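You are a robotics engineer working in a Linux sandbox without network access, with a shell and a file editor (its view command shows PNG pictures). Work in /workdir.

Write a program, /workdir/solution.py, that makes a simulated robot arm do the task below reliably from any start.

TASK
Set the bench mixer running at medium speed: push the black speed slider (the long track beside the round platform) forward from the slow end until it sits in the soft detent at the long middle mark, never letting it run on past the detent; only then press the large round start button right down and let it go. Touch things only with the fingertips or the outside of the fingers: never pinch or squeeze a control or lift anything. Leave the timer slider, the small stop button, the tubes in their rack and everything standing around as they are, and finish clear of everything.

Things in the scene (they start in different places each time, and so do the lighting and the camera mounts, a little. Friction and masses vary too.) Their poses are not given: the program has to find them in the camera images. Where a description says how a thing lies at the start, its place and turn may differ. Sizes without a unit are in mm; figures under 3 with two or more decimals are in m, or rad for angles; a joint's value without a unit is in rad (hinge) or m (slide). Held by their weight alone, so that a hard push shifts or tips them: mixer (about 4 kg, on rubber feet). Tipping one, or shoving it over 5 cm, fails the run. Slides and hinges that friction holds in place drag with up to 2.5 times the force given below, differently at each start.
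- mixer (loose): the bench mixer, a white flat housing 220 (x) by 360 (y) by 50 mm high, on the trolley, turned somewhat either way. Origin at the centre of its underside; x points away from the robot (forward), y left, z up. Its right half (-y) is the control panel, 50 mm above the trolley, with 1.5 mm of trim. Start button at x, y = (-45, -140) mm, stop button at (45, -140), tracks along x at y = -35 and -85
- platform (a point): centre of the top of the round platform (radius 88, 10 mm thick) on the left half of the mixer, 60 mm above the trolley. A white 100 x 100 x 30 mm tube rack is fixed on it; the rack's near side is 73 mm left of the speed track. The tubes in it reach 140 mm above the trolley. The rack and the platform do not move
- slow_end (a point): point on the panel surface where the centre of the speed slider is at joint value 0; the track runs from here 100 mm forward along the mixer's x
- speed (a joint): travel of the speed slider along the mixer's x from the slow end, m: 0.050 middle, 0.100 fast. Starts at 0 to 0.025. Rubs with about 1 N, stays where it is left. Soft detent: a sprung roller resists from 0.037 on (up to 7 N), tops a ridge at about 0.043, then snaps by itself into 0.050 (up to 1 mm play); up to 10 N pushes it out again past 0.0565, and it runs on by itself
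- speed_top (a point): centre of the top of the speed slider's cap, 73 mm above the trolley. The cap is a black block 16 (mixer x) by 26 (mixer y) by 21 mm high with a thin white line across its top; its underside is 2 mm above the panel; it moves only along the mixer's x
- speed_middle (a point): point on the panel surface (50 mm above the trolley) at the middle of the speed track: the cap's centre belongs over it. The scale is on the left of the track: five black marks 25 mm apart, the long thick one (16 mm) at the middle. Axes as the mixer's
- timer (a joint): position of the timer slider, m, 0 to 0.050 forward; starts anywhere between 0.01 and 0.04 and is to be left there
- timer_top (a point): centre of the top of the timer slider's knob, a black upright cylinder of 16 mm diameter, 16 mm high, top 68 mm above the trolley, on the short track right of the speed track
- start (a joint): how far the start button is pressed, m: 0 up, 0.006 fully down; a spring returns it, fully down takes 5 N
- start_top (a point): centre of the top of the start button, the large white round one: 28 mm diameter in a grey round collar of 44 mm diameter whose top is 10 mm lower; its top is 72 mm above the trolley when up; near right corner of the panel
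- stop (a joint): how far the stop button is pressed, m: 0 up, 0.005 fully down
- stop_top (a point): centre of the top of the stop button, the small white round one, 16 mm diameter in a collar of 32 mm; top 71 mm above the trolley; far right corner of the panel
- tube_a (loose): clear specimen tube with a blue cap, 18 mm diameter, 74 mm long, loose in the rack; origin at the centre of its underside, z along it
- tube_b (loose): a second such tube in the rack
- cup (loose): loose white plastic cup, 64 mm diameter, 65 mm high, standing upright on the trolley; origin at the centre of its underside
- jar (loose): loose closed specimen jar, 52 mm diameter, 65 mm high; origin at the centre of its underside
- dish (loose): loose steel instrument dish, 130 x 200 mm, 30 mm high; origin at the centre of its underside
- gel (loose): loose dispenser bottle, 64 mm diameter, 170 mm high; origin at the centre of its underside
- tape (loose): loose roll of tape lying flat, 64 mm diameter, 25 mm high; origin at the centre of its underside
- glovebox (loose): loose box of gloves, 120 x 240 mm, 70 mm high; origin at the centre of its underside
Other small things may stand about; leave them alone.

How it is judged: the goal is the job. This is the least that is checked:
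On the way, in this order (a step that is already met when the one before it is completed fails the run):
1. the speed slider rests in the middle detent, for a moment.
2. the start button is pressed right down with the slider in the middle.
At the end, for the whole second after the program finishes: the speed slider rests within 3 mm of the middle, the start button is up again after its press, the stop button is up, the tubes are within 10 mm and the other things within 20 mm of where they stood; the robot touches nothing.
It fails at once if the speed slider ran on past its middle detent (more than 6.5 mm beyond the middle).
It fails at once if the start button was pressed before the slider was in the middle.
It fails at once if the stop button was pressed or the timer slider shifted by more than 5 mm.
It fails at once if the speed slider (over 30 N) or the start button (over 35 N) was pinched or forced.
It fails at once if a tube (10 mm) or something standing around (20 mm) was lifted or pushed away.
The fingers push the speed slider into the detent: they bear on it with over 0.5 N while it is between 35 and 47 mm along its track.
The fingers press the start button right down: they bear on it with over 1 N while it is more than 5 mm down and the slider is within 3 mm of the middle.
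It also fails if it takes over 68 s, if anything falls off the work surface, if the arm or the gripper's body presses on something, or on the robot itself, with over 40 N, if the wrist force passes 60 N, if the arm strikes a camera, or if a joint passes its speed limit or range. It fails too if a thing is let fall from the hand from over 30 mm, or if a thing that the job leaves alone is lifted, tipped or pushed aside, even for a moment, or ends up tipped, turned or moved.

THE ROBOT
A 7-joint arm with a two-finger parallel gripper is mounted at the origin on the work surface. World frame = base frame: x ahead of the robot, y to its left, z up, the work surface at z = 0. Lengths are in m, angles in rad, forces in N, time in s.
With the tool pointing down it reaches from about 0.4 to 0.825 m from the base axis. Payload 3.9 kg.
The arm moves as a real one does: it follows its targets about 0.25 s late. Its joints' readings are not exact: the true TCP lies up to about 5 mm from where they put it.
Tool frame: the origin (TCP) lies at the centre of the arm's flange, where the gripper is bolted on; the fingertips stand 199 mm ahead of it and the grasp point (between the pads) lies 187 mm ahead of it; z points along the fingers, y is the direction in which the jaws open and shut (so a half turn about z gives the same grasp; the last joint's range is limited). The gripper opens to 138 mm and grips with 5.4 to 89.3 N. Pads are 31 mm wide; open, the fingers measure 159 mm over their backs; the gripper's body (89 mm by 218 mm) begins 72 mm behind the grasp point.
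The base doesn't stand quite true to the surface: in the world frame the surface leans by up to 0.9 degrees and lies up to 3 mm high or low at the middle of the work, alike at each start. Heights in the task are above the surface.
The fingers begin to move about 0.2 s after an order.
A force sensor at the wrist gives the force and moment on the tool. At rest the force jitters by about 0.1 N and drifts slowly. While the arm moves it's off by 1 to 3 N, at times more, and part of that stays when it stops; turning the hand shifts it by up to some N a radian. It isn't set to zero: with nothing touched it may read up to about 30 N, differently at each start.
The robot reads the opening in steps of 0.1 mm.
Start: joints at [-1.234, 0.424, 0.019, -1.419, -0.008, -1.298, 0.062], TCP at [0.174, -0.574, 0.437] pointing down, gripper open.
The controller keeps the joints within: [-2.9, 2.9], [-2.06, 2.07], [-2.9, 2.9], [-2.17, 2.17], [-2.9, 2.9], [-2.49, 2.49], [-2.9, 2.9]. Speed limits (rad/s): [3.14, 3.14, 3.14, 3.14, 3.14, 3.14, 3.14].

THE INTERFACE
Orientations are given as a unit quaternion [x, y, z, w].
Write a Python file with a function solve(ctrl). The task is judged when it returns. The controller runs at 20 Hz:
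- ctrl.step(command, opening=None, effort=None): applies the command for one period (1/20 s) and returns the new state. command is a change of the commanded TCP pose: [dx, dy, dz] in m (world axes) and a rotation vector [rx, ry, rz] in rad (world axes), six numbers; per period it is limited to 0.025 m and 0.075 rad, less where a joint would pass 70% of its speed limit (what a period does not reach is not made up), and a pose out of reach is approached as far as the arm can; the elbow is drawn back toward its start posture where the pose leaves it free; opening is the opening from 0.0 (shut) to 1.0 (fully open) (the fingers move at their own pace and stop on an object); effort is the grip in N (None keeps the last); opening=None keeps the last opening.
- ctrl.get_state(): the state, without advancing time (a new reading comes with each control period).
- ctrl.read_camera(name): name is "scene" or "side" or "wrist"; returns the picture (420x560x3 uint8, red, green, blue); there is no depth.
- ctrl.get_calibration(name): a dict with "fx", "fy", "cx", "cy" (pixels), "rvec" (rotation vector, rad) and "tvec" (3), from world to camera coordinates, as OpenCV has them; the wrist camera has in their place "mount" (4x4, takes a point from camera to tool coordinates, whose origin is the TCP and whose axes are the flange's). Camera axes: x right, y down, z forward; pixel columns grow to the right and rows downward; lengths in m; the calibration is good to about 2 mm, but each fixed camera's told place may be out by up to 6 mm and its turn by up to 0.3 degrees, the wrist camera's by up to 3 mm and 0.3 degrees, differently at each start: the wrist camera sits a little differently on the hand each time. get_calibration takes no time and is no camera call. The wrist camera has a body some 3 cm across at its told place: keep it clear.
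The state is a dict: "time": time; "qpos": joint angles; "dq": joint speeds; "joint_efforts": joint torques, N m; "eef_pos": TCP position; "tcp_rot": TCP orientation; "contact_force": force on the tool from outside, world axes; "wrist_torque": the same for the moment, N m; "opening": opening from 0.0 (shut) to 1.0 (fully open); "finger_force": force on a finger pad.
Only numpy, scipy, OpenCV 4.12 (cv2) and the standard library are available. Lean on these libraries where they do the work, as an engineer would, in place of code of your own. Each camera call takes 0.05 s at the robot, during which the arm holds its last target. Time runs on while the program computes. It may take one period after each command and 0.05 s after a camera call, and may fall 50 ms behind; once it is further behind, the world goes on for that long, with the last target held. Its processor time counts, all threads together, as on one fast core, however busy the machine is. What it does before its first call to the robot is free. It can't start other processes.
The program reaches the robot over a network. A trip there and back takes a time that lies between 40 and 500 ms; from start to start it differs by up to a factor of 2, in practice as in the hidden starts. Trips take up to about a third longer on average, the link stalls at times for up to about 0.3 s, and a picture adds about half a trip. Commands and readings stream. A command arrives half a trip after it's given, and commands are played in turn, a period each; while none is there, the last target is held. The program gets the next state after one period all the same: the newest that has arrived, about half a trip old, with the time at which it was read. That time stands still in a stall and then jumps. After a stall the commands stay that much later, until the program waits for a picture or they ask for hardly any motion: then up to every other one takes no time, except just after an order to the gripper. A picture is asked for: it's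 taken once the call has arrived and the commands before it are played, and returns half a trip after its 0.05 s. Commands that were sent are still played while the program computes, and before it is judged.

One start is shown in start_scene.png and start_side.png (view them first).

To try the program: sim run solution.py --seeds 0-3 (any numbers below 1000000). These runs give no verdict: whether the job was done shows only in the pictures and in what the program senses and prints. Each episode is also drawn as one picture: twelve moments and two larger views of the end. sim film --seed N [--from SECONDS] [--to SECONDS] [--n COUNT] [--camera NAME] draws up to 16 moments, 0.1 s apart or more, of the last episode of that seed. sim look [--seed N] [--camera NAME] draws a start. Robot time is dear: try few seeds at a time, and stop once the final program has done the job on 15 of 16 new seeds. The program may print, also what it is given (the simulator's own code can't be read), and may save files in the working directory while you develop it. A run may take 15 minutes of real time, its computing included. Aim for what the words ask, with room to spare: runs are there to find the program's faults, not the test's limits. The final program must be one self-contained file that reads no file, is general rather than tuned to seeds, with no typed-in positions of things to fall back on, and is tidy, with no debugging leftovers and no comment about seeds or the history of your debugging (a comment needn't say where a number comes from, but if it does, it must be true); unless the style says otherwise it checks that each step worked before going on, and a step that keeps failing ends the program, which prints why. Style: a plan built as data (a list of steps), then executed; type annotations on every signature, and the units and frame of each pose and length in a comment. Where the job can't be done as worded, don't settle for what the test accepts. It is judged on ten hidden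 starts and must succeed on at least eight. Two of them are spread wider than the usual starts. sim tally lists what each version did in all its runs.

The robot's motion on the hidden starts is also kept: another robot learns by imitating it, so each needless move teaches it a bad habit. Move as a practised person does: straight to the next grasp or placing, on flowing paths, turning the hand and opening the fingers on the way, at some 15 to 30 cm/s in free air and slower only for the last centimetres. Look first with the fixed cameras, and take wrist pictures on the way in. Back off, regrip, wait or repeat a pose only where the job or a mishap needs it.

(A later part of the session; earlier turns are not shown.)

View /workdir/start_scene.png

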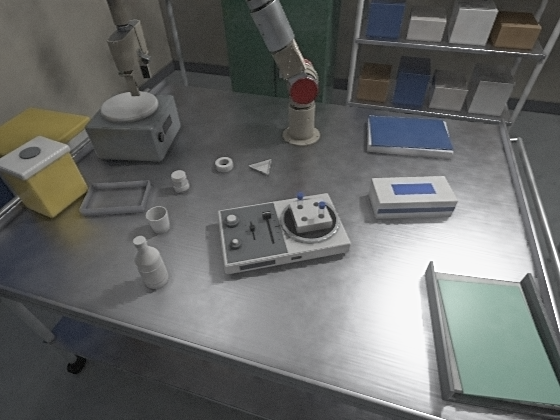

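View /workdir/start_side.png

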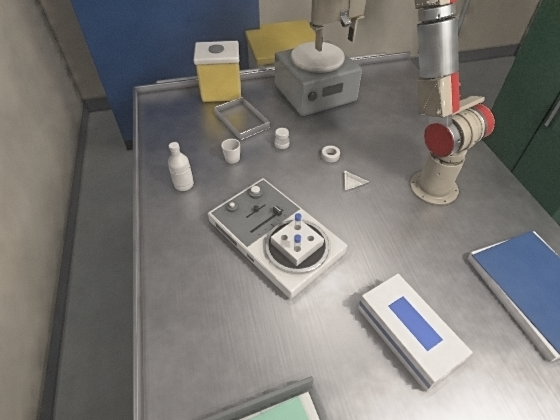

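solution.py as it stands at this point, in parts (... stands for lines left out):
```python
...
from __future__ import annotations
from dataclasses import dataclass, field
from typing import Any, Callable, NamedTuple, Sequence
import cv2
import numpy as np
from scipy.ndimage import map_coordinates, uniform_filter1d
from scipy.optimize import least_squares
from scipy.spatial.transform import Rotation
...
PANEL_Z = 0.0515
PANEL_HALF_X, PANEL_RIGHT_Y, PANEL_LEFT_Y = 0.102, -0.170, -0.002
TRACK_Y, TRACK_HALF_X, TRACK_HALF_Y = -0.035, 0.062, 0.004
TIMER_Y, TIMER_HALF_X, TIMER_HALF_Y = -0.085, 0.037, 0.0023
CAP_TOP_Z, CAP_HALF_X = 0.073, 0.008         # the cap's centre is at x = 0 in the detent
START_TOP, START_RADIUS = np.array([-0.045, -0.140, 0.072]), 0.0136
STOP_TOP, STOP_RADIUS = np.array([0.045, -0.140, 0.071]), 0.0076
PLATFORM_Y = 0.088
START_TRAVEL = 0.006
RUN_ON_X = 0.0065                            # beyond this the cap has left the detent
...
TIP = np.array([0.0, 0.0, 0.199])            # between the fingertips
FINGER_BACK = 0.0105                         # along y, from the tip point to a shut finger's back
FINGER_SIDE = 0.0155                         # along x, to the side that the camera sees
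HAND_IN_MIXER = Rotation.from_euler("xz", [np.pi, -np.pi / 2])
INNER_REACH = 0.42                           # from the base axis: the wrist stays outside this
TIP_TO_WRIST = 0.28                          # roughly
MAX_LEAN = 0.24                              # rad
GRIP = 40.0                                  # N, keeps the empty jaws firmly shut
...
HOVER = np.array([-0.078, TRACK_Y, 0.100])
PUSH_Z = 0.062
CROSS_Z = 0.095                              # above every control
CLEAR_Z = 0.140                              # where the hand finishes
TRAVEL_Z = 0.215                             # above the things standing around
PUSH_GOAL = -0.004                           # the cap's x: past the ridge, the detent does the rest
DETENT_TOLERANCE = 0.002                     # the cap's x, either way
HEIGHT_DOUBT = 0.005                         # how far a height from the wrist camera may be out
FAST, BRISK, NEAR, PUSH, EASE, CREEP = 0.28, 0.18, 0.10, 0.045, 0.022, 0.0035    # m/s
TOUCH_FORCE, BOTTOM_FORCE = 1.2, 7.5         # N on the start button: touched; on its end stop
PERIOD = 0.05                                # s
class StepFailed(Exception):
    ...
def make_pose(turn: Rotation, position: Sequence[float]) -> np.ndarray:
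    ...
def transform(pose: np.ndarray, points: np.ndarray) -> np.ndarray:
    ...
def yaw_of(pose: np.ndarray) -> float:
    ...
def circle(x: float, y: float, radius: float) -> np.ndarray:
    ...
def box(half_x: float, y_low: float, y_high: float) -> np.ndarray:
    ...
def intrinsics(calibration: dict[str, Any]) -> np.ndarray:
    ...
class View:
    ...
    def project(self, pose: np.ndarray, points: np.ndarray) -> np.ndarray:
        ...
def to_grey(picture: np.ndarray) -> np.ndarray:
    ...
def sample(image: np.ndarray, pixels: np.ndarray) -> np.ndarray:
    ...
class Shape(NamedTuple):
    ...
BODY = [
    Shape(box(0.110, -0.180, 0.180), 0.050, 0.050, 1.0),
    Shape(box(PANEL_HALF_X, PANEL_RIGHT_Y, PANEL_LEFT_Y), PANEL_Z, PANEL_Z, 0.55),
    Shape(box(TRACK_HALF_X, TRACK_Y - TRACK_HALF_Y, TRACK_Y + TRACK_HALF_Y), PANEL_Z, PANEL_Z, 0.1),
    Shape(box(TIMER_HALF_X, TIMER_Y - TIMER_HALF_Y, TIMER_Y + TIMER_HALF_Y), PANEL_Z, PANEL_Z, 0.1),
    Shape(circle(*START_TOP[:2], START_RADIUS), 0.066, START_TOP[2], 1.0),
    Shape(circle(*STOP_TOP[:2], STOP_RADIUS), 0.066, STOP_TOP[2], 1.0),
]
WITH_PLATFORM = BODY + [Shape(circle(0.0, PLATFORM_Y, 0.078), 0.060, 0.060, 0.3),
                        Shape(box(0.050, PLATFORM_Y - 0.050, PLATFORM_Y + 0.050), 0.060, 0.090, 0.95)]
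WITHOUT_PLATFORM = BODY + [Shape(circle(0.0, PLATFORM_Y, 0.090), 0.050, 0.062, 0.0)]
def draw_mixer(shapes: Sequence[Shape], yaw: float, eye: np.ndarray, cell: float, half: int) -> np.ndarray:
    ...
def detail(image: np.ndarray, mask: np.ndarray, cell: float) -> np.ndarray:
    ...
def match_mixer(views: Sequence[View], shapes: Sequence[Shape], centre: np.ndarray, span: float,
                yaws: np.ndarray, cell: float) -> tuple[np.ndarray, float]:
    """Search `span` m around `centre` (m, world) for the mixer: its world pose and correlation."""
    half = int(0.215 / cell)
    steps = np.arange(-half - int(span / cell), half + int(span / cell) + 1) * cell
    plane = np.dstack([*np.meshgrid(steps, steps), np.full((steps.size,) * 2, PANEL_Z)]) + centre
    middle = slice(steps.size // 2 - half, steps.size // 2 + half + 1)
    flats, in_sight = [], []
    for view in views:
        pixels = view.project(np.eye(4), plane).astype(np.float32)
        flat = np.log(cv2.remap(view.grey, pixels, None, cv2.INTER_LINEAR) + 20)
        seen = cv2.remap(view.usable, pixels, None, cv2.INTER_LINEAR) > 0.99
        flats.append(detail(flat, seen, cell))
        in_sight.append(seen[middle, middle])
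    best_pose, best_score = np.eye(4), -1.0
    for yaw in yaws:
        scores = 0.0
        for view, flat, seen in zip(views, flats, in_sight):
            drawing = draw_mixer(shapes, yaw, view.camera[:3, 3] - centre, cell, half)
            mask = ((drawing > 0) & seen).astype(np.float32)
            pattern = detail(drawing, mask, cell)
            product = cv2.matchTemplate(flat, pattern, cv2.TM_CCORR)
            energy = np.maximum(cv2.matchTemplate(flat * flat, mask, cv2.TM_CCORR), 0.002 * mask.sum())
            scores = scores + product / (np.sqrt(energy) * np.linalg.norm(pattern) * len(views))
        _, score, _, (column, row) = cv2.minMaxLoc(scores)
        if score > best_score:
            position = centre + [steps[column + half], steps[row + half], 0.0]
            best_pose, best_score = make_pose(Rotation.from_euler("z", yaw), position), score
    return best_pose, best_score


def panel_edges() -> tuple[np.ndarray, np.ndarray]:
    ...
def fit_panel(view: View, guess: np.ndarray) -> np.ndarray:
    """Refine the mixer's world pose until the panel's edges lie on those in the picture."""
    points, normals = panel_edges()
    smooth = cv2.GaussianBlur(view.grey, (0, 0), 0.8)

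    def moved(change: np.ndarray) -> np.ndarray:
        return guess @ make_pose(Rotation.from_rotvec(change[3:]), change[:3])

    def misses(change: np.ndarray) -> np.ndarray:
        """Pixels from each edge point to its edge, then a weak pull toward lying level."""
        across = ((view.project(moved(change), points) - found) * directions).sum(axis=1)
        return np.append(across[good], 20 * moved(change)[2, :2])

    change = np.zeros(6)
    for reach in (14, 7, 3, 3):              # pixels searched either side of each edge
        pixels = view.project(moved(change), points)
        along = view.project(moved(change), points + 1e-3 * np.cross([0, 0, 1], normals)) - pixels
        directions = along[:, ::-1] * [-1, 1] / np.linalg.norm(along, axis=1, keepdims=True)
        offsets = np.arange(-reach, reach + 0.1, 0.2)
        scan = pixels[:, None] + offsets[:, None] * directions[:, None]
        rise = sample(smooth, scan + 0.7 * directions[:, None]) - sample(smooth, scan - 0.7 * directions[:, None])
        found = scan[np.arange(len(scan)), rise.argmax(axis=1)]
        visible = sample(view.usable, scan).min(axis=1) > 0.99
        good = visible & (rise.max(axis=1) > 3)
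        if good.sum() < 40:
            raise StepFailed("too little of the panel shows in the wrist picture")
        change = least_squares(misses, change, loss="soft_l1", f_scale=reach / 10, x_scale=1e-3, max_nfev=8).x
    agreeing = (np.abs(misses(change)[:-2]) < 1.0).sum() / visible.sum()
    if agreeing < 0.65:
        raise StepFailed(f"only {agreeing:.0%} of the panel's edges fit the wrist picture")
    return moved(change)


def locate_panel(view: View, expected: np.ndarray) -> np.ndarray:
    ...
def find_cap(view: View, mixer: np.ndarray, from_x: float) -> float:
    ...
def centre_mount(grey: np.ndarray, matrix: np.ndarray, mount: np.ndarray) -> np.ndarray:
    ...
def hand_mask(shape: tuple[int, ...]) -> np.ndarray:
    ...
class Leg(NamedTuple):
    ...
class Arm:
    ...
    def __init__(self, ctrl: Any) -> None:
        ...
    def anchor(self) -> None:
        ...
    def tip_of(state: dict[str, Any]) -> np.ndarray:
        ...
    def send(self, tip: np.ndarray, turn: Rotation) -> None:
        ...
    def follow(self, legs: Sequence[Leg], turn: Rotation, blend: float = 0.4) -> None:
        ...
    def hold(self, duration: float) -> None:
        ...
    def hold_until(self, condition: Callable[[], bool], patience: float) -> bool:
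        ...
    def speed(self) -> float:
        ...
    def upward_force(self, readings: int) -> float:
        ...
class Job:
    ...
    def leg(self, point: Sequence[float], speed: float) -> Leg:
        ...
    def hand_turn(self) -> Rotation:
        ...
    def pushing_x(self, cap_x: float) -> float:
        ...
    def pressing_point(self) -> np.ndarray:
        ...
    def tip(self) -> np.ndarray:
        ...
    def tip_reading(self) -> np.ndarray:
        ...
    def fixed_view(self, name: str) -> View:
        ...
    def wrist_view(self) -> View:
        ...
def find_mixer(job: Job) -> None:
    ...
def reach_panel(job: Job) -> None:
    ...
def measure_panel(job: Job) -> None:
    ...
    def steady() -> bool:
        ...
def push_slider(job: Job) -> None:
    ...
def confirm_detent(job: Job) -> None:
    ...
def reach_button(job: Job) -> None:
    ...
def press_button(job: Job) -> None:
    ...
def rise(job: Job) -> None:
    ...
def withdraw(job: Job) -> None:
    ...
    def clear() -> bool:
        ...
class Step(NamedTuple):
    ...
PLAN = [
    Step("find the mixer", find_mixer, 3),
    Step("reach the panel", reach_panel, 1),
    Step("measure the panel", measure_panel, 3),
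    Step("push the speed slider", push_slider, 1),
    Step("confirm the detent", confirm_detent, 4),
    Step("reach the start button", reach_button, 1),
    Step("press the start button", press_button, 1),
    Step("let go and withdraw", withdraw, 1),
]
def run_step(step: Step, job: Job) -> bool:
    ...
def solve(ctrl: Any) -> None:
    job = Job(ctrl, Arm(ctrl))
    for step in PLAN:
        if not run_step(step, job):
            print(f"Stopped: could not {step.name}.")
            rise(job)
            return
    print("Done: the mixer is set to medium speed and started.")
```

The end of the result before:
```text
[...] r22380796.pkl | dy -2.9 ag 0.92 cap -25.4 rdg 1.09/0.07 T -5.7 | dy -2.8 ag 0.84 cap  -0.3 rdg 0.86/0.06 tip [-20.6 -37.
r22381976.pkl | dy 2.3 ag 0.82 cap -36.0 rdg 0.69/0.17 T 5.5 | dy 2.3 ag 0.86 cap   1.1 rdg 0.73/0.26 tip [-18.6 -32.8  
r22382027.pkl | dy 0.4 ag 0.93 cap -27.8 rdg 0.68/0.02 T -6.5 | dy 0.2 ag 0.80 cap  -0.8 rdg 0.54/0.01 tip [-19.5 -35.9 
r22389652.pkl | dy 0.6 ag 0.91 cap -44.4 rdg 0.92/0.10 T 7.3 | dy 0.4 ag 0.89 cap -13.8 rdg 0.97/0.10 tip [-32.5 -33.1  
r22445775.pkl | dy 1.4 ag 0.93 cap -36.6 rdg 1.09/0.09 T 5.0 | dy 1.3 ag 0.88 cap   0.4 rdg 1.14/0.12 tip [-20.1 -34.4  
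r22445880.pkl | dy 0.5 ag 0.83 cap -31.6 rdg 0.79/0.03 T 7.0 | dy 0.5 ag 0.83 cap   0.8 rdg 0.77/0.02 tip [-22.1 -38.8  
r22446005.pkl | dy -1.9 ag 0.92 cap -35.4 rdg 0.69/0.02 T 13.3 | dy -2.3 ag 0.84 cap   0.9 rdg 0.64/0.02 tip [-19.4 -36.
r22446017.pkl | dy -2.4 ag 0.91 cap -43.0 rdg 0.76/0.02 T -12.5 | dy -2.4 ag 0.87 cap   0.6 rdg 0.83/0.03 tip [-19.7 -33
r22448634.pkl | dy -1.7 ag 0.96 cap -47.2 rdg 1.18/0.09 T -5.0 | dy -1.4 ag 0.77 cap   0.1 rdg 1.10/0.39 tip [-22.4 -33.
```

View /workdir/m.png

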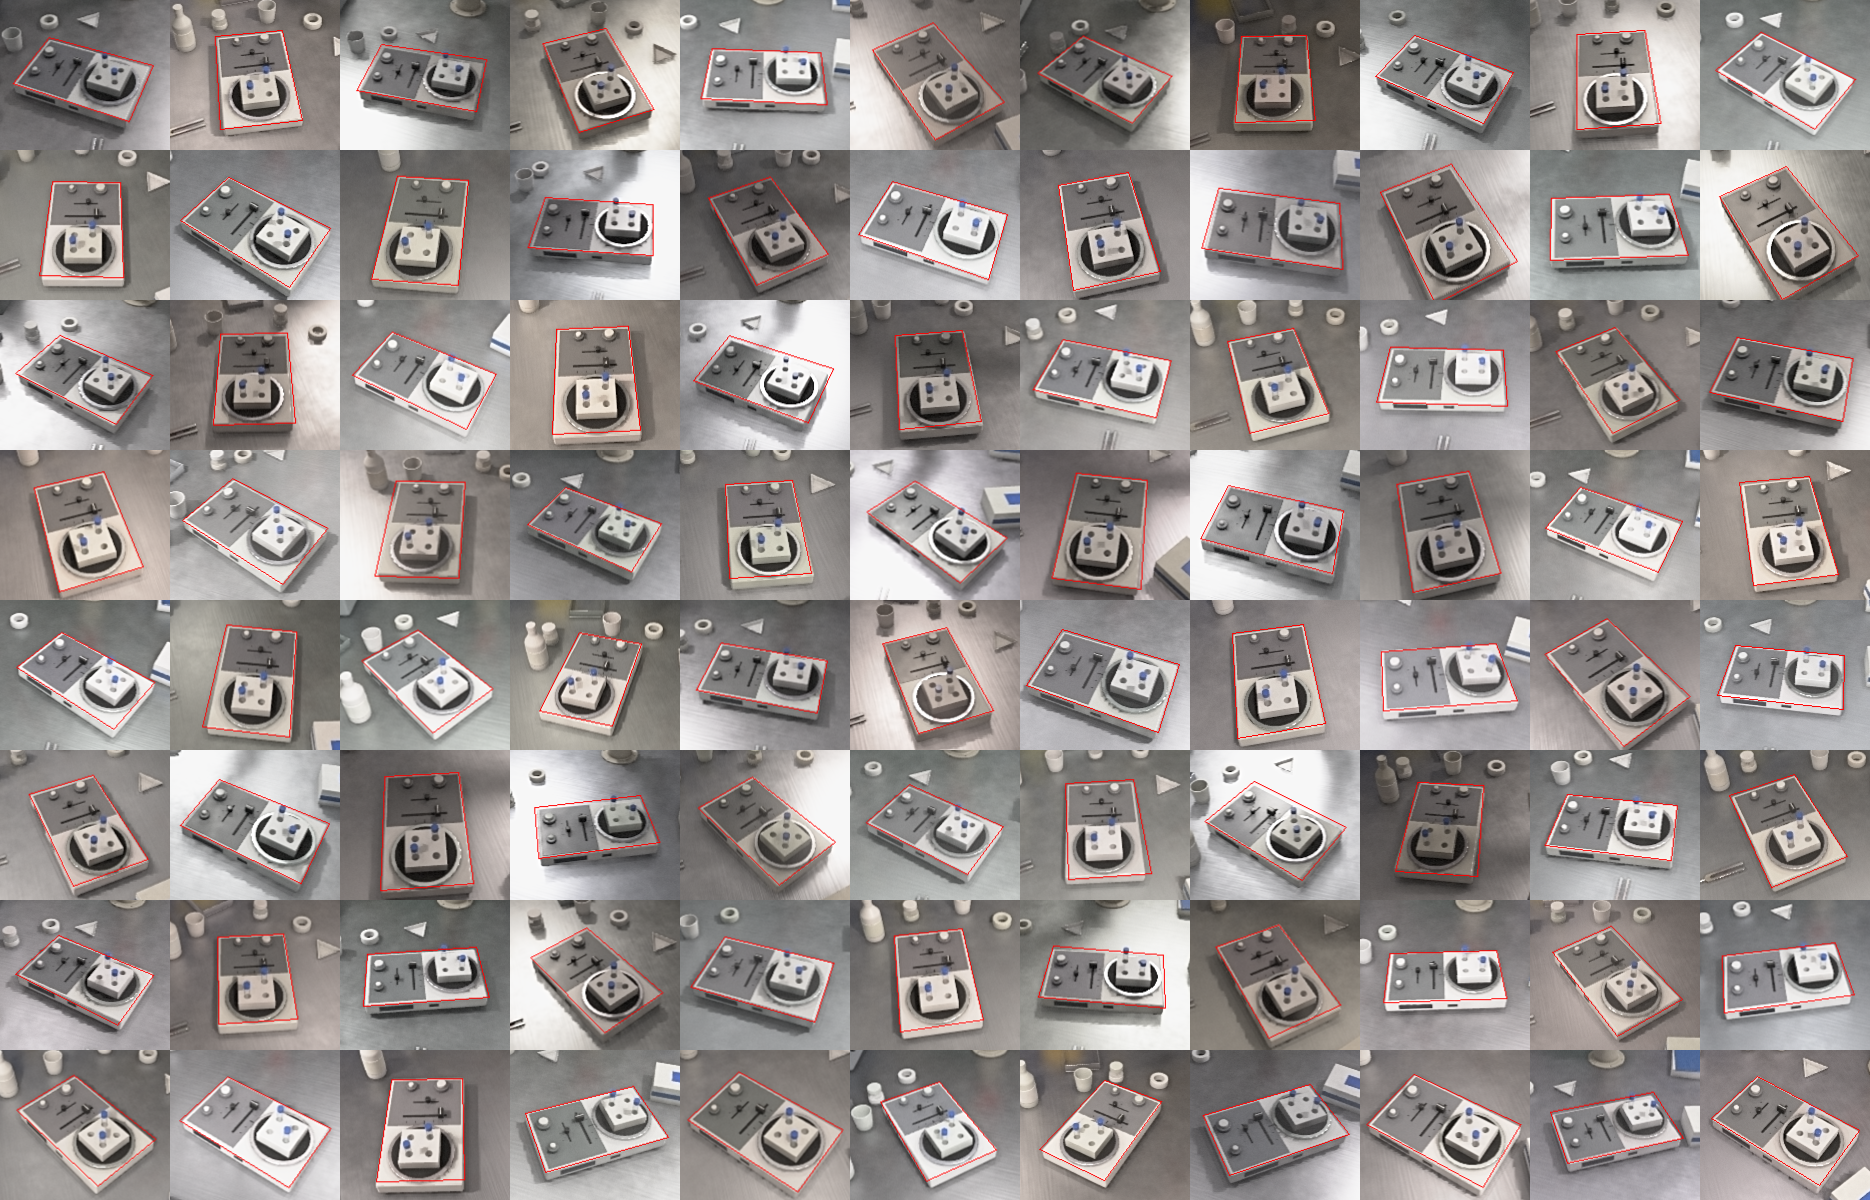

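```bash
cd /workdir; python3 - <<'E'
s=open('solution.py').read()
def rep(a,b):
    global s
    assert s.count(a)==1,a
    s=s.replace(a,b)
rep('''            scores = scores + product / (np.sqrt(energy) * np.linalg.norm(pattern) * len(views))
''','''            correlation = product / (np.sqrt(energy) * np.linalg.norm(pattern))
            scores = scores + (0.8 * cv2.dilate(correlation, slack) + 0.2 * correlation) / len(views)
''')
rep('''    flats, in_sight = [], []
''','''    slack = np.ones((2 * round(0.006 / cell) + 1,) * 2, np.uint8)    # each camera may be 0.006 m out
    flats, in_sight = [], []
''')
open('solution.py','w').write(s)
E
python3 alias.py
cat > stress.py <<'E'
import pickle,glob,os,numpy as np,cv2
from solution import *
rng=np.random.default_rng(0); E=[];fail=0;n=0
for f in sorted(glob.glob('d/r*')):
    o=pickle.load(open(f,'rb'))
    for i,pic in enumerate([p for p in o['pics'] if p[0]=='wrist'][:2]):
        g0=to_grey(pic[1]);K=intrinsics(o['cal']['wrist']); st=pic[3]; M=o['marks'][2][2]
        def run(g,M):
            m=centre_mount(g,K,o['cal']['wrist']['mount'])
            v=View(g,hand_mask(g.shape),K,make_pose(Rotation.from_quat(st['tcp_rot']),st['eef_pos'])@m)
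            X=locate_panel(v,M); tip=transform(np.linalg.inv(X),Arm.tip_of(st))
            return np.r_[tip,find_cap(v,X,max(-.053,tip[0]+.0135))]*1e3
        ref=run(g0,M)
        for k in range(12):
            yy,xx=np.mgrid[:420,:560]; c=rng.uniform([0,0],[400,300])
            g=np.clip(g0*rng.uniform(.6,1.15)+rng.uniform(0,70)*np.exp(-((xx-c[0])**2+(yy-c[1])**2)/2/120**2)+rng.normal(0,2,g0.shape),0,255).astype('f4')
            P=M@make_pose(Rotation.from_euler('z',rng.uniform(-.06,.06)),rng.uniform([-.018,-.018,-.003],[.018,.018,.009])); n+=1
            try:
                e=run(g,P)-ref; E.append(e)
                if abs(e).max()>2: print(f,i,e.round(1))
            except StepFailed as x: fail+=1; print(f,i,x)
print(n,fail,np.abs(E).max(0).round(1),np.std(E,0).round(2))
E
python3 stress.py
```

```text
[0.58, 0.55, 0.27] [1.2  0.87 4.39] -0.1 0.23
[0.53, 0.08, 0.51] [-3.98 -8.49  0.69] 0.5 0.21
[0.57, 0.19, 0.49] [-1.88  6.22  0.77] 0.6 0.22
[0.63, 0.62, 0.15] [-2.72  2.97  1.58] 0.7 0.23
[0.54, 0.57, 0.17] [-1.   -1.25  0.42] 1.2 0.22
[0.55, 0.46, 0.19] [-4.56  5.39  1.28] 1.0 0.22
[0.6, 0.1, 0.5] [-0.52 -6.86 -0.23] -0.7 0.21
[0.53, 0.07, 0.54] [-6.   -9.47  2.71] 0.1 0.2
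[0.53, 0.09, 0.55] [-5.76  7.94  3.34] 0.8 0.21
[0.63, 0.22, 0.61] [-2.72  3.56  1.59] 0.8 0.22
[0.62, 0.6, 0.21] [-0.03 -3.24  1.34] -0.5 0.23
[0.57, 0.54, 0.27] [-1.03 -3.35  2.19] 0.6 0.22
[0.55, 0.11, 0.53] [-2.22 -2.2   3.89] -0.3 0.19
[0.5, 0.1, 0.43] [-7.43  0.96  1.01] 0.5 0.2
[0.67, 0.55, 0.26] [-0.54 -2.26  2.32] -0.7 0.21
[0.67, 0.58] [ 0.84 -3.2  -0.2 ] -0.5 0.12
[0.6, 0.52] [-5.78 -4.24  2.45] -0.0 0.13
single view: best min 0.4 alias max 0.34 margin min 0.07
d/r22359595.pkl 1 too little of the panel shows in the wrist picture
d/r22359641.pkl 1 only 59% of the panel's edges fit the wrist picture
d/r22380753.pkl 1 only 62% of the panel's edges fit the wrist picture
408 3 [1.  0.4 1.2 0.8] [0.19 0.08 0.17 0.11]
```

```bash
cd /workdir; sed -i -e 's/good.sum() < 40/good.sum() < 30/' -e 's/agreeing < 0.65/agreeing < 0.55/' -e 's|print("Done: the mixer is set to medium speed and started.")|print(f"Done: speed slider {1000 * job.cap_x:+.1f} mm from the middle, start button pressed and let go.")|' solution.py; python3 stress.py; cat solution.py
```

```text
d/r22359595.pkl 1 too little of the panel shows in the wrist picture
d/r22359641.pkl 1 [ 0.  -0.2 -2.7 -0.4]
408 1 [1.  0.4 2.7 0.8] [0.19 0.08 0.23 0.12]
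"""Set the bench mixer to medium speed and start it, using the shut fingers as a pusher.

Units are m, rad, N and s unless a comment says otherwise. Frames:
  world   the robot's base frame, as the joint readings give it
  mixer   origin at the centre of its underside, x forward along the tracks, y left, z up
  tool    origin at the flange, z along the fingers, y across the jaws
  camera  x right, y down, z forward
A pose is a 4x4 matrix that takes points from the thing's own frame to the frame named.

The hand points down with its jaws along the track. The back of one finger then meets the
cap squarely, the long gripper body stays clear of the tubes, and the wrist camera looks
at the control panel.
"""
from __future__ import annotations

from dataclasses import dataclass, field
from typing import Any, Callable, NamedTuple, Sequence

import cv2
import numpy as np
from scipy.ndimage import map_coordinates, uniform_filter1d
from scipy.optimize import least_squares
from scipy.spatial.transform import Rotation

# The mixer: m, mixer frame.
PANEL_Z = 0.0515
PANEL_HALF_X, PANEL_RIGHT_Y, PANEL_LEFT_Y = 0.102, -0.170, -0.002
TRACK_Y, TRACK_HALF_X, TRACK_HALF_Y = -0.035, 0.062, 0.004
TIMER_Y, TIMER_HALF_X, TIMER_HALF_Y = -0.085, 0.037, 0.0023
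CAP_TOP_Z, CAP_HALF_X = 0.073, 0.008         # the cap's centre is at x = 0 in the detent
START_TOP, START_RADIUS = np.array([-0.045, -0.140, 0.072]), 0.0136
STOP_TOP, STOP_RADIUS = np.array([0.045, -0.140, 0.071]), 0.0076
PLATFORM_Y = 0.088
START_TRAVEL = 0.006
RUN_ON_X = 0.0065                            # beyond this the cap has left the detent

# The hand: m, tool frame.
TIP = np.array([0.0, 0.0, 0.199])            # between the fingertips
FINGER_BACK = 0.0105                         # along y, from the tip point to a shut finger's back
FINGER_SIDE = 0.0155                         # along x, to the side that the camera sees
HAND_IN_MIXER = Rotation.from_euler("xz", [np.pi, -np.pi / 2])
INNER_REACH = 0.42                           # from the base axis: the wrist stays outside this
TIP_TO_WRIST = 0.28                          # roughly
MAX_LEAN = 0.24                              # rad
GRIP = 40.0                                  # N, keeps the empty jaws firmly shut

# The motion: m, mixer frame; fingertip positions unless a comment says otherwise.
HOVER = np.array([-0.078, TRACK_Y, 0.100])
PUSH_Z = 0.062
CROSS_Z = 0.095                              # above every control
CLEAR_Z = 0.140                              # where the hand finishes
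TRAVEL_Z = 0.215                             # above the things standing around
PUSH_GOAL = -0.004                           # the cap's x: past the ridge, the detent does the rest
DETENT_TOLERANCE = 0.002                     # the cap's x, either way
HEIGHT_DOUBT = 0.005                         # how far a height from the wrist camera may be out

FAST, BRISK, NEAR, PUSH, EASE, CREEP = 0.28, 0.18, 0.10, 0.045, 0.022, 0.0035    # m/s
TOUCH_FORCE, BOTTOM_FORCE = 1.2, 7.5         # N on the start button: touched; on its end stop
PERIOD = 0.05                                # s


class StepFailed(Exception):
    """A step's own check found that it did not work."""


# ---------------------------------------------------------------- geometry

def make_pose(turn: Rotation, position: Sequence[float]) -> np.ndarray:
    pose = np.eye(4)
    pose[:3, :3], pose[:3, 3] = turn.as_matrix(), position
    return pose


def transform(pose: np.ndarray, points: np.ndarray) -> np.ndarray:
    return np.asarray(points) @ pose[:3, :3].T + pose[:3, 3]


def yaw_of(pose: np.ndarray) -> float:
    return float(np.arctan2(pose[1, 0], pose[0, 0]))


def circle(x: float, y: float, radius: float) -> np.ndarray:
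    angles = np.linspace(0, 2 * np.pi, 24, endpoint=False)
    return np.column_stack([x + radius * np.cos(angles), y + radius * np.sin(angles)])


def box(half_x: float, y_low: float, y_high: float) -> np.ndarray:
    return np.array([[-half_x, y_low], [half_x, y_low], [half_x, y_high], [-half_x, y_high]])


def intrinsics(calibration: dict[str, Any]) -> np.ndarray:
    c = calibration
    return np.array([[c["fx"], 0, c["cx"]], [0, c["fy"], c["cy"]], [0, 0, 1]])


# ---------------------------------------------------------------- vision

@dataclass
class View:
    grey: np.ndarray                         # the picture, grey levels 0 to 255
    usable: np.ndarray                       # 1 where the hand does not hide the scene
    matrix: np.ndarray                       # 3x3 camera matrix, pixels
    camera: np.ndarray                       # pose of the camera, world frame

    def project(self, pose: np.ndarray, points: np.ndarray) -> np.ndarray:
        """Pixels (column, row) of points given in the frame whose world pose is `pose`."""
        rays = transform(np.linalg.inv(self.camera) @ pose, points) @ self.matrix.T
        return rays[..., :2] / rays[..., 2:]


def to_grey(picture: np.ndarray) -> np.ndarray:
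    return cv2.cvtColor(picture, cv2.COLOR_RGB2GRAY).astype(np.float32)


def sample(image: np.ndarray, pixels: np.ndarray) -> np.ndarray:
    return map_coordinates(image, [pixels[..., 1], pixels[..., 0]], order=1)


class Shape(NamedTuple):
    outline: np.ndarray                      # x and y: m, mixer frame
    low: float                               # z: m, mixer frame
    high: float                              # z: m, mixer frame
    shade: float                             # up to 1 for white; 0 leaves the area out of a match


BODY = [
    Shape(box(0.110, -0.180, 0.180), 0.050, 0.050, 1.0),
    Shape(box(PANEL_HALF_X, PANEL_RIGHT_Y, PANEL_LEFT_Y), PANEL_Z, PANEL_Z, 0.55),
    Shape(box(TRACK_HALF_X, TRACK_Y - TRACK_HALF_Y, TRACK_Y + TRACK_HALF_Y), PANEL_Z, PANEL_Z, 0.1),
    Shape(box(TIMER_HALF_X, TIMER_Y - TIMER_HALF_Y, TIMER_Y + TIMER_HALF_Y), PANEL_Z, PANEL_Z, 0.1),
    Shape(circle(*START_TOP[:2], START_RADIUS), 0.066, START_TOP[2], 1.0),
    Shape(circle(*STOP_TOP[:2], STOP_RADIUS), 0.066, STOP_TOP[2], 1.0),
]
WITH_PLATFORM = BODY + [Shape(circle(0.0, PLATFORM_Y, 0.078), 0.060, 0.060, 0.3),
                        Shape(box(0.050, PLATFORM_Y - 0.050, PLATFORM_Y + 0.050), 0.060, 0.090, 0.95)]
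WITHOUT_PLATFORM = BODY + [Shape(circle(0.0, PLATFORM_Y, 0.090), 0.050, 0.062, 0.0)]


def draw_mixer(shapes: Sequence[Shape], yaw: float, eye: np.ndarray, cell: float, half: int) -> np.ndarray:
    """The turned mixer as seen from `eye` (m, from its origin), laid onto the panel's plane.

    The drawing has 2 * half + 1 cells of `cell` m each way and is 0 outside the mixer.
    """
    drawing = np.zeros((2 * half + 1, 2 * half + 1), np.float32)
    turn = Rotation.from_euler("z", yaw).as_matrix()[:2, :2]
    for outline, low, high, shade in shapes:
        from_eye = outline @ turn.T - eye[:2]
        flat = np.vstack([eye[:2] + from_eye * (eye[2] - PANEL_Z) / (eye[2] - z) for z in (low, high)])
        corners = np.round((flat / cell + half) * 16).astype(np.int32)
        cv2.fillConvexPoly(drawing, cv2.convexHull(corners), shade, shift=4)
    return drawing


def detail(image: np.ndarray, mask: np.ndarray, cell: float) -> np.ndarray:
    """The masked image less its broad shading, so that glare and shadow count for little."""
    weight = mask.astype(np.float32)
    shading, cover = (cv2.GaussianBlur(layer, (0, 0), 0.035 / cell) for layer in (image * weight, weight))
    return (image - shading / np.maximum(cover, 1e-3)) * weight


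def match_mixer(views: Sequence[View], shapes: Sequence[Shape], centre: np.ndarray, span: float,
                yaws: np.ndarray, cell: float) -> tuple[np.ndarray, float]:
    """Search `span` m around `centre` (m, world) for the mixer: its world pose and correlation."""
    half = int(0.215 / cell)
    steps = np.arange(-half - int(span / cell), half + int(span / cell) + 1) * cell
    plane = np.dstack([*np.meshgrid(steps, steps), np.full((steps.size,) * 2, PANEL_Z)]) + centre
    middle = slice(steps.size // 2 - half, steps.size // 2 + half + 1)
    slack = np.ones((2 * round(0.006 / cell) + 1,) * 2, np.uint8)    # each camera may be 0.006 m out
    flats, in_sight = [], []
    for view in views:
        pixels = view.project(np.eye(4), plane).astype(np.float32)
        flat = np.log(cv2.remap(view.grey, pixels, None, cv2.INTER_LINEAR) + 20)
        seen = cv2.remap(view.usable, pixels, None, cv2.INTER_LINEAR) > 0.99
        flats.append(detail(flat, seen, cell))
        in_sight.append(seen[middle, middle])
    best_pose, best_score = np.eye(4), -1.0
    for yaw in yaws:
        scores = 0.0
        for view, flat, seen in zip(views, flats, in_sight):
            drawing = draw_mixer(shapes, yaw, view.camera[:3, 3] - centre, cell, half)
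            mask = ((drawing > 0) & seen).astype(np.float32)
            pattern = detail(drawing, mask, cell)
            product = cv2.matchTemplate(flat, pattern, cv2.TM_CCORR)
            energy = np.maximum(cv2.matchTemplate(flat * flat, mask, cv2.TM_CCORR), 0.002 * mask.sum())
            correlation = product / (np.sqrt(energy) * np.linalg.norm(pattern))
            scores = scores + (0.8 * cv2.dilate(correlation, slack) + 0.2 * correlation) / len(views)
        _, score, _, (column, row) = cv2.minMaxLoc(scores)
        if score > best_score:
            position = centre + [steps[column + half], steps[row + half], 0.0]
            best_pose, best_score = make_pose(Rotation.from_euler("z", yaw), position), score
    return best_pose, best_score


def panel_edges() -> tuple[np.ndarray, np.ndarray]:
    """Points on the panel's fixed edges (m, mixer frame), and their dark-to-light directions."""
    x, right, left = PANEL_HALF_X, PANEL_RIGHT_Y, PANEL_LEFT_Y
    lines = [((-0.095, right), (0.095, right), (0, -1), 20), ((-0.095, left), (0.095, left), (0, 1), 20)]
    for side in (-1, 1):
        track_y, timer_y = TRACK_Y + side * TRACK_HALF_Y, TIMER_Y + side * TIMER_HALF_Y
        lines += [((side * x, right + 0.006), (side * x, left - 0.006), (side, 0), 20),
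                  ((0.020, track_y), (0.058, track_y), (0, side), 8),
                  ((0.029, timer_y), (0.034, timer_y), (0, side), 2),
                  ((-0.029, timer_y), (-0.034, timer_y), (0, side), 2),
                  ((side * TIMER_HALF_X, TIMER_Y - 0.001), (side * TIMER_HALF_X, TIMER_Y + 0.001), (side, 0), 3)]
    lines.append(((TRACK_HALF_X, TRACK_Y - 0.002), (TRACK_HALF_X, TRACK_Y + 0.002), (1, 0), 4))
    points = [np.linspace((*a, PANEL_Z), (*b, PANEL_Z), count) for a, b, _, count in lines]
    normals = [np.tile((*normal, 0.0), (count, 1)) for _, _, normal, count in lines]
    outward = np.pad(circle(0.0, 0.0, 1.0), ((0, 0), (0, 1)))
    for top, radius in ((START_TOP, START_RADIUS), (STOP_TOP, STOP_RADIUS)):
        points.append(top + radius * outward)
        normals.append(-outward)
    return np.vstack(points), np.vstack(normals)


def fit_panel(view: View, guess: np.ndarray) -> np.ndarray:
    """Refine the mixer's world pose until the panel's edges lie on those in the picture."""
    points, normals = panel_edges()
    smooth = cv2.GaussianBlur(view.grey, (0, 0), 0.8)

    def moved(change: np.ndarray) -> np.ndarray:
        return guess @ make_pose(Rotation.from_rotvec(change[3:]), change[:3])

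    def misses(change: np.ndarray) -> np.ndarray:
        """Pixels from each edge point to its edge, then a weak pull toward lying level."""
        across = ((view.project(moved(change), points) - found) * directions).sum(axis=1)
        return np.append(across[good], 20 * moved(change)[2, :2])

    change = np.zeros(6)
    for reach in (14, 7, 3, 3):              # pixels searched either side of each edge
        pixels = view.project(moved(change), points)
        along = view.project(moved(change), points + 1e-3 * np.cross([0, 0, 1], normals)) - pixels
        directions = along[:, ::-1] * [-1, 1] / np.linalg.norm(along, axis=1, keepdims=True)
        offsets = np.arange(-reach, reach + 0.1, 0.2)
        scan = pixels[:, None] + offsets[:, None] * directions[:, None]
        rise = sample(smooth, scan + 0.7 * directions[:, None]) - sample(smooth, scan - 0.7 * directions[:, None])
        found = scan[np.arange(len(scan)), rise.argmax(axis=1)]
        visible = sample(view.usable, scan).min(axis=1) > 0.99
        good = visible & (rise.max(axis=1) > 3)
        if good.sum() < 30:
            raise StepFailed("too little of the panel shows in the wrist picture")
        change = least_squares(misses, change, loss="soft_l1", f_scale=reach / 10, x_scale=1e-3, max_nfev=8).x
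    agreeing = (np.abs(misses(change)[:-2]) < 1.0).sum() / visible.sum()
    if agreeing < 0.55:
        raise StepFailed(f"only {agreeing:.0%} of the panel's edges fit the wrist picture")
    return moved(change)


def locate_panel(view: View, expected: np.ndarray) -> np.ndarray:
    """The mixer's world pose from a wrist picture, within 0.03 m of the expected one."""
    yaws = yaw_of(expected) + np.radians(np.arange(-4.5, 4.6, 1.5))
    rough, _ = match_mixer([view], WITHOUT_PLATFORM, expected[:3, 3], 0.03, yaws, 0.0025)
    return fit_panel(view, rough)


def find_cap(view: View, mixer: np.ndarray, from_x: float) -> float:
    """The x (m, mixer frame) of the white line on the speed cap, looked for beyond `from_x`."""
    cell, flank = 0.0002, 14                 # m; cells from the line to the black beside it
    xs = np.arange(from_x - flank * cell, 0.058, cell)
    ys = np.linspace(TRACK_Y - 0.0115, TRACK_Y - 0.006, 9)
    strip = np.dstack([*np.meshgrid(xs, ys), np.full((ys.size, xs.size), CAP_TOP_Z)])
    profile = np.log(np.median(sample(view.grey, view.project(mixer, strip)), axis=0) + 10)
    profile = uniform_filter1d(profile, 9)
    ridge = profile[flank:-flank] - np.maximum(profile[:-2 * flank], profile[2 * flank:])
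    if ridge.max() < 0.25:
        raise StepFailed("the white line on the speed cap is not to be seen")
    return float(xs[flank + ridge.argmax()])


def centre_mount(grey: np.ndarray, matrix: np.ndarray, mount: np.ndarray) -> np.ndarray:
    """Correct the camera's pose (tool frame) along y by the dark gap between the shut fingers."""
    cell, gap, flank = 0.0001, 26, 10        # m; cells in half the gap; cells either side of its edge
    ys = np.arange(-100, 101) * cell
    across, along = np.meshgrid(ys, np.linspace(0.140, 0.165, 26))
    side = np.dstack([np.full(across.shape, FINGER_SIDE), across, along])
    pixels = View(grey, grey, matrix, mount).project(np.eye(4), side)
    profile = np.log(sample(grey, pixels).mean(axis=0) + 10)
    rise = uniform_filter1d(np.gradient(profile), 2 * flank)
    darkness = rise[2 * gap:] - rise[:-2 * gap]
    corrected = mount.copy()
    corrected[1, 3] -= ys[gap + darkness.argmax()]
    if abs(corrected[1, 3] - mount[1, 3]) > 0.005:
        raise StepFailed("the shut fingers are not where the wrist camera should see them")
    return corrected


def hand_mask(shape: tuple[int, ...]) -> np.ndarray:
    """1 on the pixels of a wrist picture that the gripper and its shut fingers never cover."""
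    usable = np.zeros(shape, np.float32)
    usable[2:290, 2:-2] = 1
    cv2.fillConvexPoly(usable, np.array([[246, 226], [316, 226], [336, 290], [226, 290]]), 0)
    return usable


# ---------------------------------------------------------------- motion

class Leg(NamedTuple):
    tip: np.ndarray                          # where the fingertips go: m, world frame
    speed: float                             # m/s


class Arm:
    """Streams smooth fingertip paths, with the fingers shut, and keeps track of the target."""

    def __init__(self, ctrl: Any) -> None:
        self.ctrl = ctrl
        self.states: list[dict[str, Any]] = [ctrl.get_state()]
        self.anchor()

    def anchor(self) -> None:
        """With the arm at rest, take the pose it last reported as the target that it holds."""
        self.turn = Rotation.from_quat(self.states[-1]["tcp_rot"])
        self.tip = self.tip_of(self.states[-1])      # m, world frame

    @staticmethod
    def tip_of(state: dict[str, Any]) -> np.ndarray:
        return state["eef_pos"] + Rotation.from_quat(state["tcp_rot"]).apply(TIP)

    def send(self, tip: np.ndarray, turn: Rotation) -> None:
        """Move the target to `tip` (m) and `turn`, both in the world frame, in one period."""
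        shift = (tip - turn.apply(TIP)) - (self.tip - self.turn.apply(TIP))
        command = np.append(shift, (turn * self.turn.inv()).as_rotvec())
        self.states.append(self.ctrl.step(command, opening=0.0, effort=GRIP))
        self.tip, self.turn = tip, turn

    def follow(self, legs: Sequence[Leg], turn: Rotation, blend: float = 0.4) -> None:
        """Run through the legs, blending each change of velocity over `blend` s.

        The hand comes round to `turn` (world frame) before the last leg.
        """
        corners = np.array([self.tip] + [leg.tip for leg in legs])
        lengths = np.linalg.norm(np.diff(corners, axis=0), axis=1)
        times = np.append(0, np.cumsum(np.maximum(lengths / [leg.speed for leg in legs], PERIOD)))
        window = np.hanning(round(blend / PERIOD) + 2)[1:-1]
        clock = np.arange(2 - window.size, np.ceil(times[-1] / PERIOD) + window.size) * PERIOD
        tracks = [np.interp(clock, times, axis) for axis in corners.T]
        tracks.append(np.interp(clock, [0, times[max(len(legs) - 1, 1)]], [0, 1]))
        path = np.column_stack([np.convolve(track, window / window.sum(), "valid") for track in tracks])
        first_turn, swing = self.turn, (turn * self.turn.inv()).as_rotvec()
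        for point in path:
            self.send(point[:3], Rotation.from_rotvec(point[3] * swing) * first_turn)

    def hold(self, duration: float) -> None:
        """Hold the target for `duration` s."""
        for _ in range(round(duration / PERIOD)):
            self.send(self.tip, self.turn)

    def hold_until(self, condition: Callable[[], bool], patience: float) -> bool:
        """Hold the target for up to `patience` s; tell whether the condition came true."""
        for _ in range(round(patience / PERIOD)):
            self.hold(PERIOD)
            if condition():
                return True
        return False

    def speed(self) -> float:
        """The fingertips' speed in m/s over the last three distinct readings."""
        first, *_, last = list({state["time"]: state for state in self.states}.values())[-3:]
        return float(np.linalg.norm(self.tip_of(last) - self.tip_of(first)) / (last["time"] - first["time"]))

    def upward_force(self, readings: int) -> float:
        """N along world z, sensor offset included: the median of the last `readings` readings."""
        return float(np.median([state["contact_force"][2] for state in self.states[-readings:]]))


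# ---------------------------------------------------------------- the steps

@dataclass
class Job:
    ctrl: Any
    arm: Arm
    mixer: np.ndarray = field(default_factory=lambda: np.eye(4))     # its pose, world frame
    lean: float = 0.0                        # of the hand about the mixer's y, wrist forward: rad
    cap_x: float = np.nan                    # the speed cap's centre: m, mixer frame
    free_force: float = np.nan               # the sensor's reading with nothing touched: N, world z

    def leg(self, point: Sequence[float], speed: float) -> Leg:
        """A leg to `point` (m, mixer frame)."""
        return Leg(transform(self.mixer, point), speed)

    def hand_turn(self) -> Rotation:
        """The tool's working orientation, world frame."""
        return Rotation.from_euler("yz", [self.lean, yaw_of(self.mixer)]) * HAND_IN_MIXER

    def pushing_x(self, cap_x: float) -> float:
        """The fingertips' x when a finger's back touches the cap at `cap_x`: m, mixer frame."""
        overhang = (CAP_TOP_Z - PUSH_Z) * np.tan(self.lean)
        return cap_x - CAP_HALF_X - FINGER_BACK / np.cos(self.lean) - overhang

    def pressing_point(self) -> np.ndarray:
        """The fingertips' place when their lowest edge touches the button: m, mixer frame."""
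        return START_TOP + FINGER_BACK * np.array([-0.5 * self.lean / MAX_LEAN, 0, np.sin(self.lean)])

    def tip(self) -> np.ndarray:
        """The fingertips' target: m, mixer frame."""
        return transform(np.linalg.inv(self.mixer), self.arm.tip)

    def tip_reading(self) -> np.ndarray:
        """Where the fingertips last were reported: m, mixer frame."""
        return transform(np.linalg.inv(self.mixer), self.arm.tip_of(self.arm.states[-1]))

    def fixed_view(self, name: str) -> View:
        grey, calibration = to_grey(self.ctrl.read_camera(name)), self.ctrl.get_calibration(name)
        camera = np.linalg.inv(make_pose(Rotation.from_rotvec(calibration["rvec"]), calibration["tvec"]))
        return View(grey, np.ones_like(grey), intrinsics(calibration), camera)

    def wrist_view(self) -> View:
        grey, calibration = to_grey(self.ctrl.read_camera("wrist")), self.ctrl.get_calibration("wrist")
        state = self.ctrl.get_state()
        self.arm.states.append(state)
        flange = make_pose(Rotation.from_quat(state["tcp_rot"]), state["eef_pos"])
        matrix = intrinsics(calibration)
        mount = centre_mount(grey, matrix, np.asarray(calibration["mount"]))
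        return View(grey, hand_mask(grey.shape), matrix, flange @ mount)


def find_mixer(job: Job) -> None:
    """Search all of the surface ahead of the robot in both fixed cameras.

    The platform stands out most, but looks alike every quarter turn: the panel decides.
    """
    views = [job.fixed_view(name) for name in ("scene", "side")]
    ahead = np.array([0.62, 0.0, 0.0])       # m, world frame: the middle of the arm's reach
    rough, _ = match_mixer(views, WITH_PLATFORM, ahead, 0.36, np.radians(np.arange(-72, 73, 6)), 0.006)
    platform = transform(rough, [0, PLATFORM_Y, 0])          # m, world frame
    matches = []
    for yaw in yaw_of(rough) + np.radians([-90, 0, 90]):
        if abs(yaw) < np.radians(85):
            centre = platform - Rotation.from_euler("z", yaw).apply([0, PLATFORM_Y, 0])
            yaws = yaw + np.radians(np.arange(-7.5, 7.6, 1.5))
            matches.append(match_mixer(views, WITHOUT_PLATFORM, centre, 0.025, yaws, 0.003))
    job.mixer, score = max(matches, key=lambda match: match[1])
    if score < 0.3:
        raise StepFailed(f"nothing looks like the mixer (best correlation {score:.2f})")


def reach_panel(job: Job) -> None:
    """Fly over the things standing around and come down behind the slow end of the track.

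    The hand leans only if the controls are too near the base to be reached upright.
    """
    nearest = np.linalg.norm(transform(job.mixer, [HOVER, START_TOP])[:, :2], axis=1).min()
    job.lean = float(np.clip((INNER_REACH - nearest) / TIP_TO_WRIST, 0, MAX_LEAN))
    start, above = job.arm.tip, transform(job.mixer, [*HOVER[:2], TRAVEL_Z])
    bend = above + 0.07 * (start - above) / np.linalg.norm(start - above)
    line = np.linspace(start, bend, 8)[1:]
    radii = np.linalg.norm(line[:, :2], axis=1, keepdims=True)
    line[:, :2] *= np.maximum(min(0.46, radii[-1, 0]) / radii, 1)    # not too near the base
    legs = [Leg(point, FAST) for point in line]
    legs += [job.leg(HOVER + [0, 0, 0.035], FAST), job.leg(HOVER, BRISK)]
    job.arm.follow(legs, job.hand_turn(), blend=0.6)


def measure_panel(job: Job) -> None:
    """Fix the panel and the speed cap relative to the fingers, once the hand is steady."""
    def steady() -> bool:
        return np.linalg.norm(job.tip_reading() - HOVER) < 0.03 and job.arm.speed() < 0.015

    if not job.arm.hold_until(steady, 3.0) or job.arm.states[-1]["opening"] > 0.02:
        raise StepFailed("the hand has not come to rest over the panel with its fingers shut")
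    view = job.wrist_view()
    job.arm.anchor()
    mixer = locate_panel(view, job.mixer)
    cap_x = find_cap(view, mixer, -0.053)
    if cap_x > -0.015:
        raise StepFailed(f"the speed cap seems to be at {1000 * cap_x:+.0f} mm, not near the slow end")
    job.mixer, job.cap_x = mixer, cap_x


def push_slider(job: Job) -> None:
    """Drop in behind the cap and push it just over the ridge with the back of a finger."""
    touch, end = job.pushing_x(job.cap_x), job.pushing_x(PUSH_GOAL)
    job.arm.follow([job.leg([touch - 0.016, TRACK_Y, PUSH_Z + 0.010], NEAR),
                    job.leg([touch - 0.010, TRACK_Y, PUSH_Z], PUSH),
                    job.leg([end - 0.012, TRACK_Y, PUSH_Z], PUSH),
                    job.leg([end, TRACK_Y, PUSH_Z], EASE)], job.hand_turn())


def confirm_detent(job: Job) -> None:
    """See that the cap sits at the middle; if not, shift the finger by what is amiss."""
    job.arm.hold_until(lambda: abs(job.tip_reading()[0] - job.tip()[0]) < 0.0025, 0.8)
    job.arm.hold(0.15)                       # the cap takes a moment to slide in
    view = job.wrist_view()
    seen = locate_panel(view, job.mixer)     # for this picture only: the hand may still be swaying
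    finger_x = transform(np.linalg.inv(seen), job.arm.tip_of(job.arm.states[-1]))[0] + FINGER_BACK
    job.cap_x = find_cap(view, seen, finger_x + 0.003)
    if abs(job.cap_x) <= DETENT_TOLERANCE:
        return
    if job.cap_x < RUN_ON_X:
        amiss = np.clip(-DETENT_TOLERANCE - job.cap_x, -0.005, 0.005)
        job.arm.follow([job.leg(job.tip() + [amiss, 0, 0], EASE)], job.hand_turn())
    raise StepFailed(f"the speed slider is {1000 * job.cap_x:+.1f} mm from the middle")


def reach_button(job: Job) -> None:
    """Lift back off the cap and arc past the timer knob to just over the start button."""
    x, y, z = job.pressing_point()
    job.arm.follow([job.leg([x + 0.008, TRACK_Y - 0.010, CROSS_Z], BRISK),
                    job.leg([x, y + 0.008, CROSS_Z], BRISK),
                    job.leg([x, y, z + HEIGHT_DOUBT], NEAR)], job.hand_turn())


def press_button(job: Job) -> None:
    """Press until the force shows the button's end stop.

    Readings come late, so the target moves briskly only while it is less than the button's
    travel below a height known to be free, and creeps beyond that.
    """
    arm, (x, y, top) = job.arm, job.pressing_point()
    target, free_z = job.tip()[2], top + HEIGHT_DOUBT        # heights: m, mixer frame
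    job.free_force = arm.upward_force(10)
    while True:
        height = job.tip_reading()[2]
        if height > top + HEIGHT_DOUBT:
            job.free_force = arm.upward_force(10)
        load = arm.upward_force(2) - job.free_force
        if load > BOTTOM_FORCE:
            break
        if load < TOUCH_FORCE:
            free_z = min(free_z, height)
        if target < top - START_TRAVEL - 2 * HEIGHT_DOUBT:
            raise StepFailed("the fingers met no end stop")
        safe_z = free_z - START_TRAVEL + 0.001
        target = min(max(target - EASE * PERIOD, safe_z), target - CREEP * PERIOD)
        arm.send(transform(job.mixer, [x, y, target]), arm.turn)
    if abs(height - (top - START_TRAVEL)) > HEIGHT_DOUBT + 0.001:
        raise StepFailed(f"the fingers were stopped {1000 * (top - height):.1f} mm below the button's top")


def rise(job: Job) -> None:
    x, y, z = job.tip()
    if z < CLEAR_Z - 0.02:
        job.arm.follow([job.leg([x, y, z + 0.008], PUSH), job.leg([x, y, CLEAR_Z], BRISK)], job.arm.turn)


def withdraw(job: Job) -> None:
    """Let the button go, straight up, and see that nothing bears on the hand."""
    def clear() -> bool:
        return job.tip_reading()[2] > CROSS_Z and abs(job.arm.upward_force(3) - job.free_force) < 3

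    rise(job)
    if not job.arm.hold_until(clear, 2.0):
        raise StepFailed("the hand is not clear")


class Step(NamedTuple):
    name: str
    action: Callable[[Job], None]            # raises StepFailed when its check fails
    tries: int


PLAN = [
    Step("find the mixer", find_mixer, 3),
    Step("reach the panel", reach_panel, 1),
    Step("measure the panel", measure_panel, 3),
    Step("push the speed slider", push_slider, 1),
    Step("confirm the detent", confirm_detent, 4),
    Step("reach the start button", reach_button, 1),
    Step("press the start button", press_button, 1),
    Step("let go and withdraw", withdraw, 1),
]


def run_step(step: Step, job: Job) -> bool:
    for attempt in range(1, step.tries + 1):
        try:
            step.action(job)
            return True
        except StepFailed as reason:
            print(f"{step.name}, try {attempt} of {step.tries}: {reason}")
    return False


def solve(ctrl: Any) -> None:
    job = Job(ctrl, Arm(ctrl))
    for step in PLAN:
        if not run_step(step, job):
            print(f"Stopped: could not {step.name}.")
            rise(job)
            return
    print(f"Done: speed slider {1000 * job.cap_x:+.1f} mm from the middle, start button pressed and let go.")
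```

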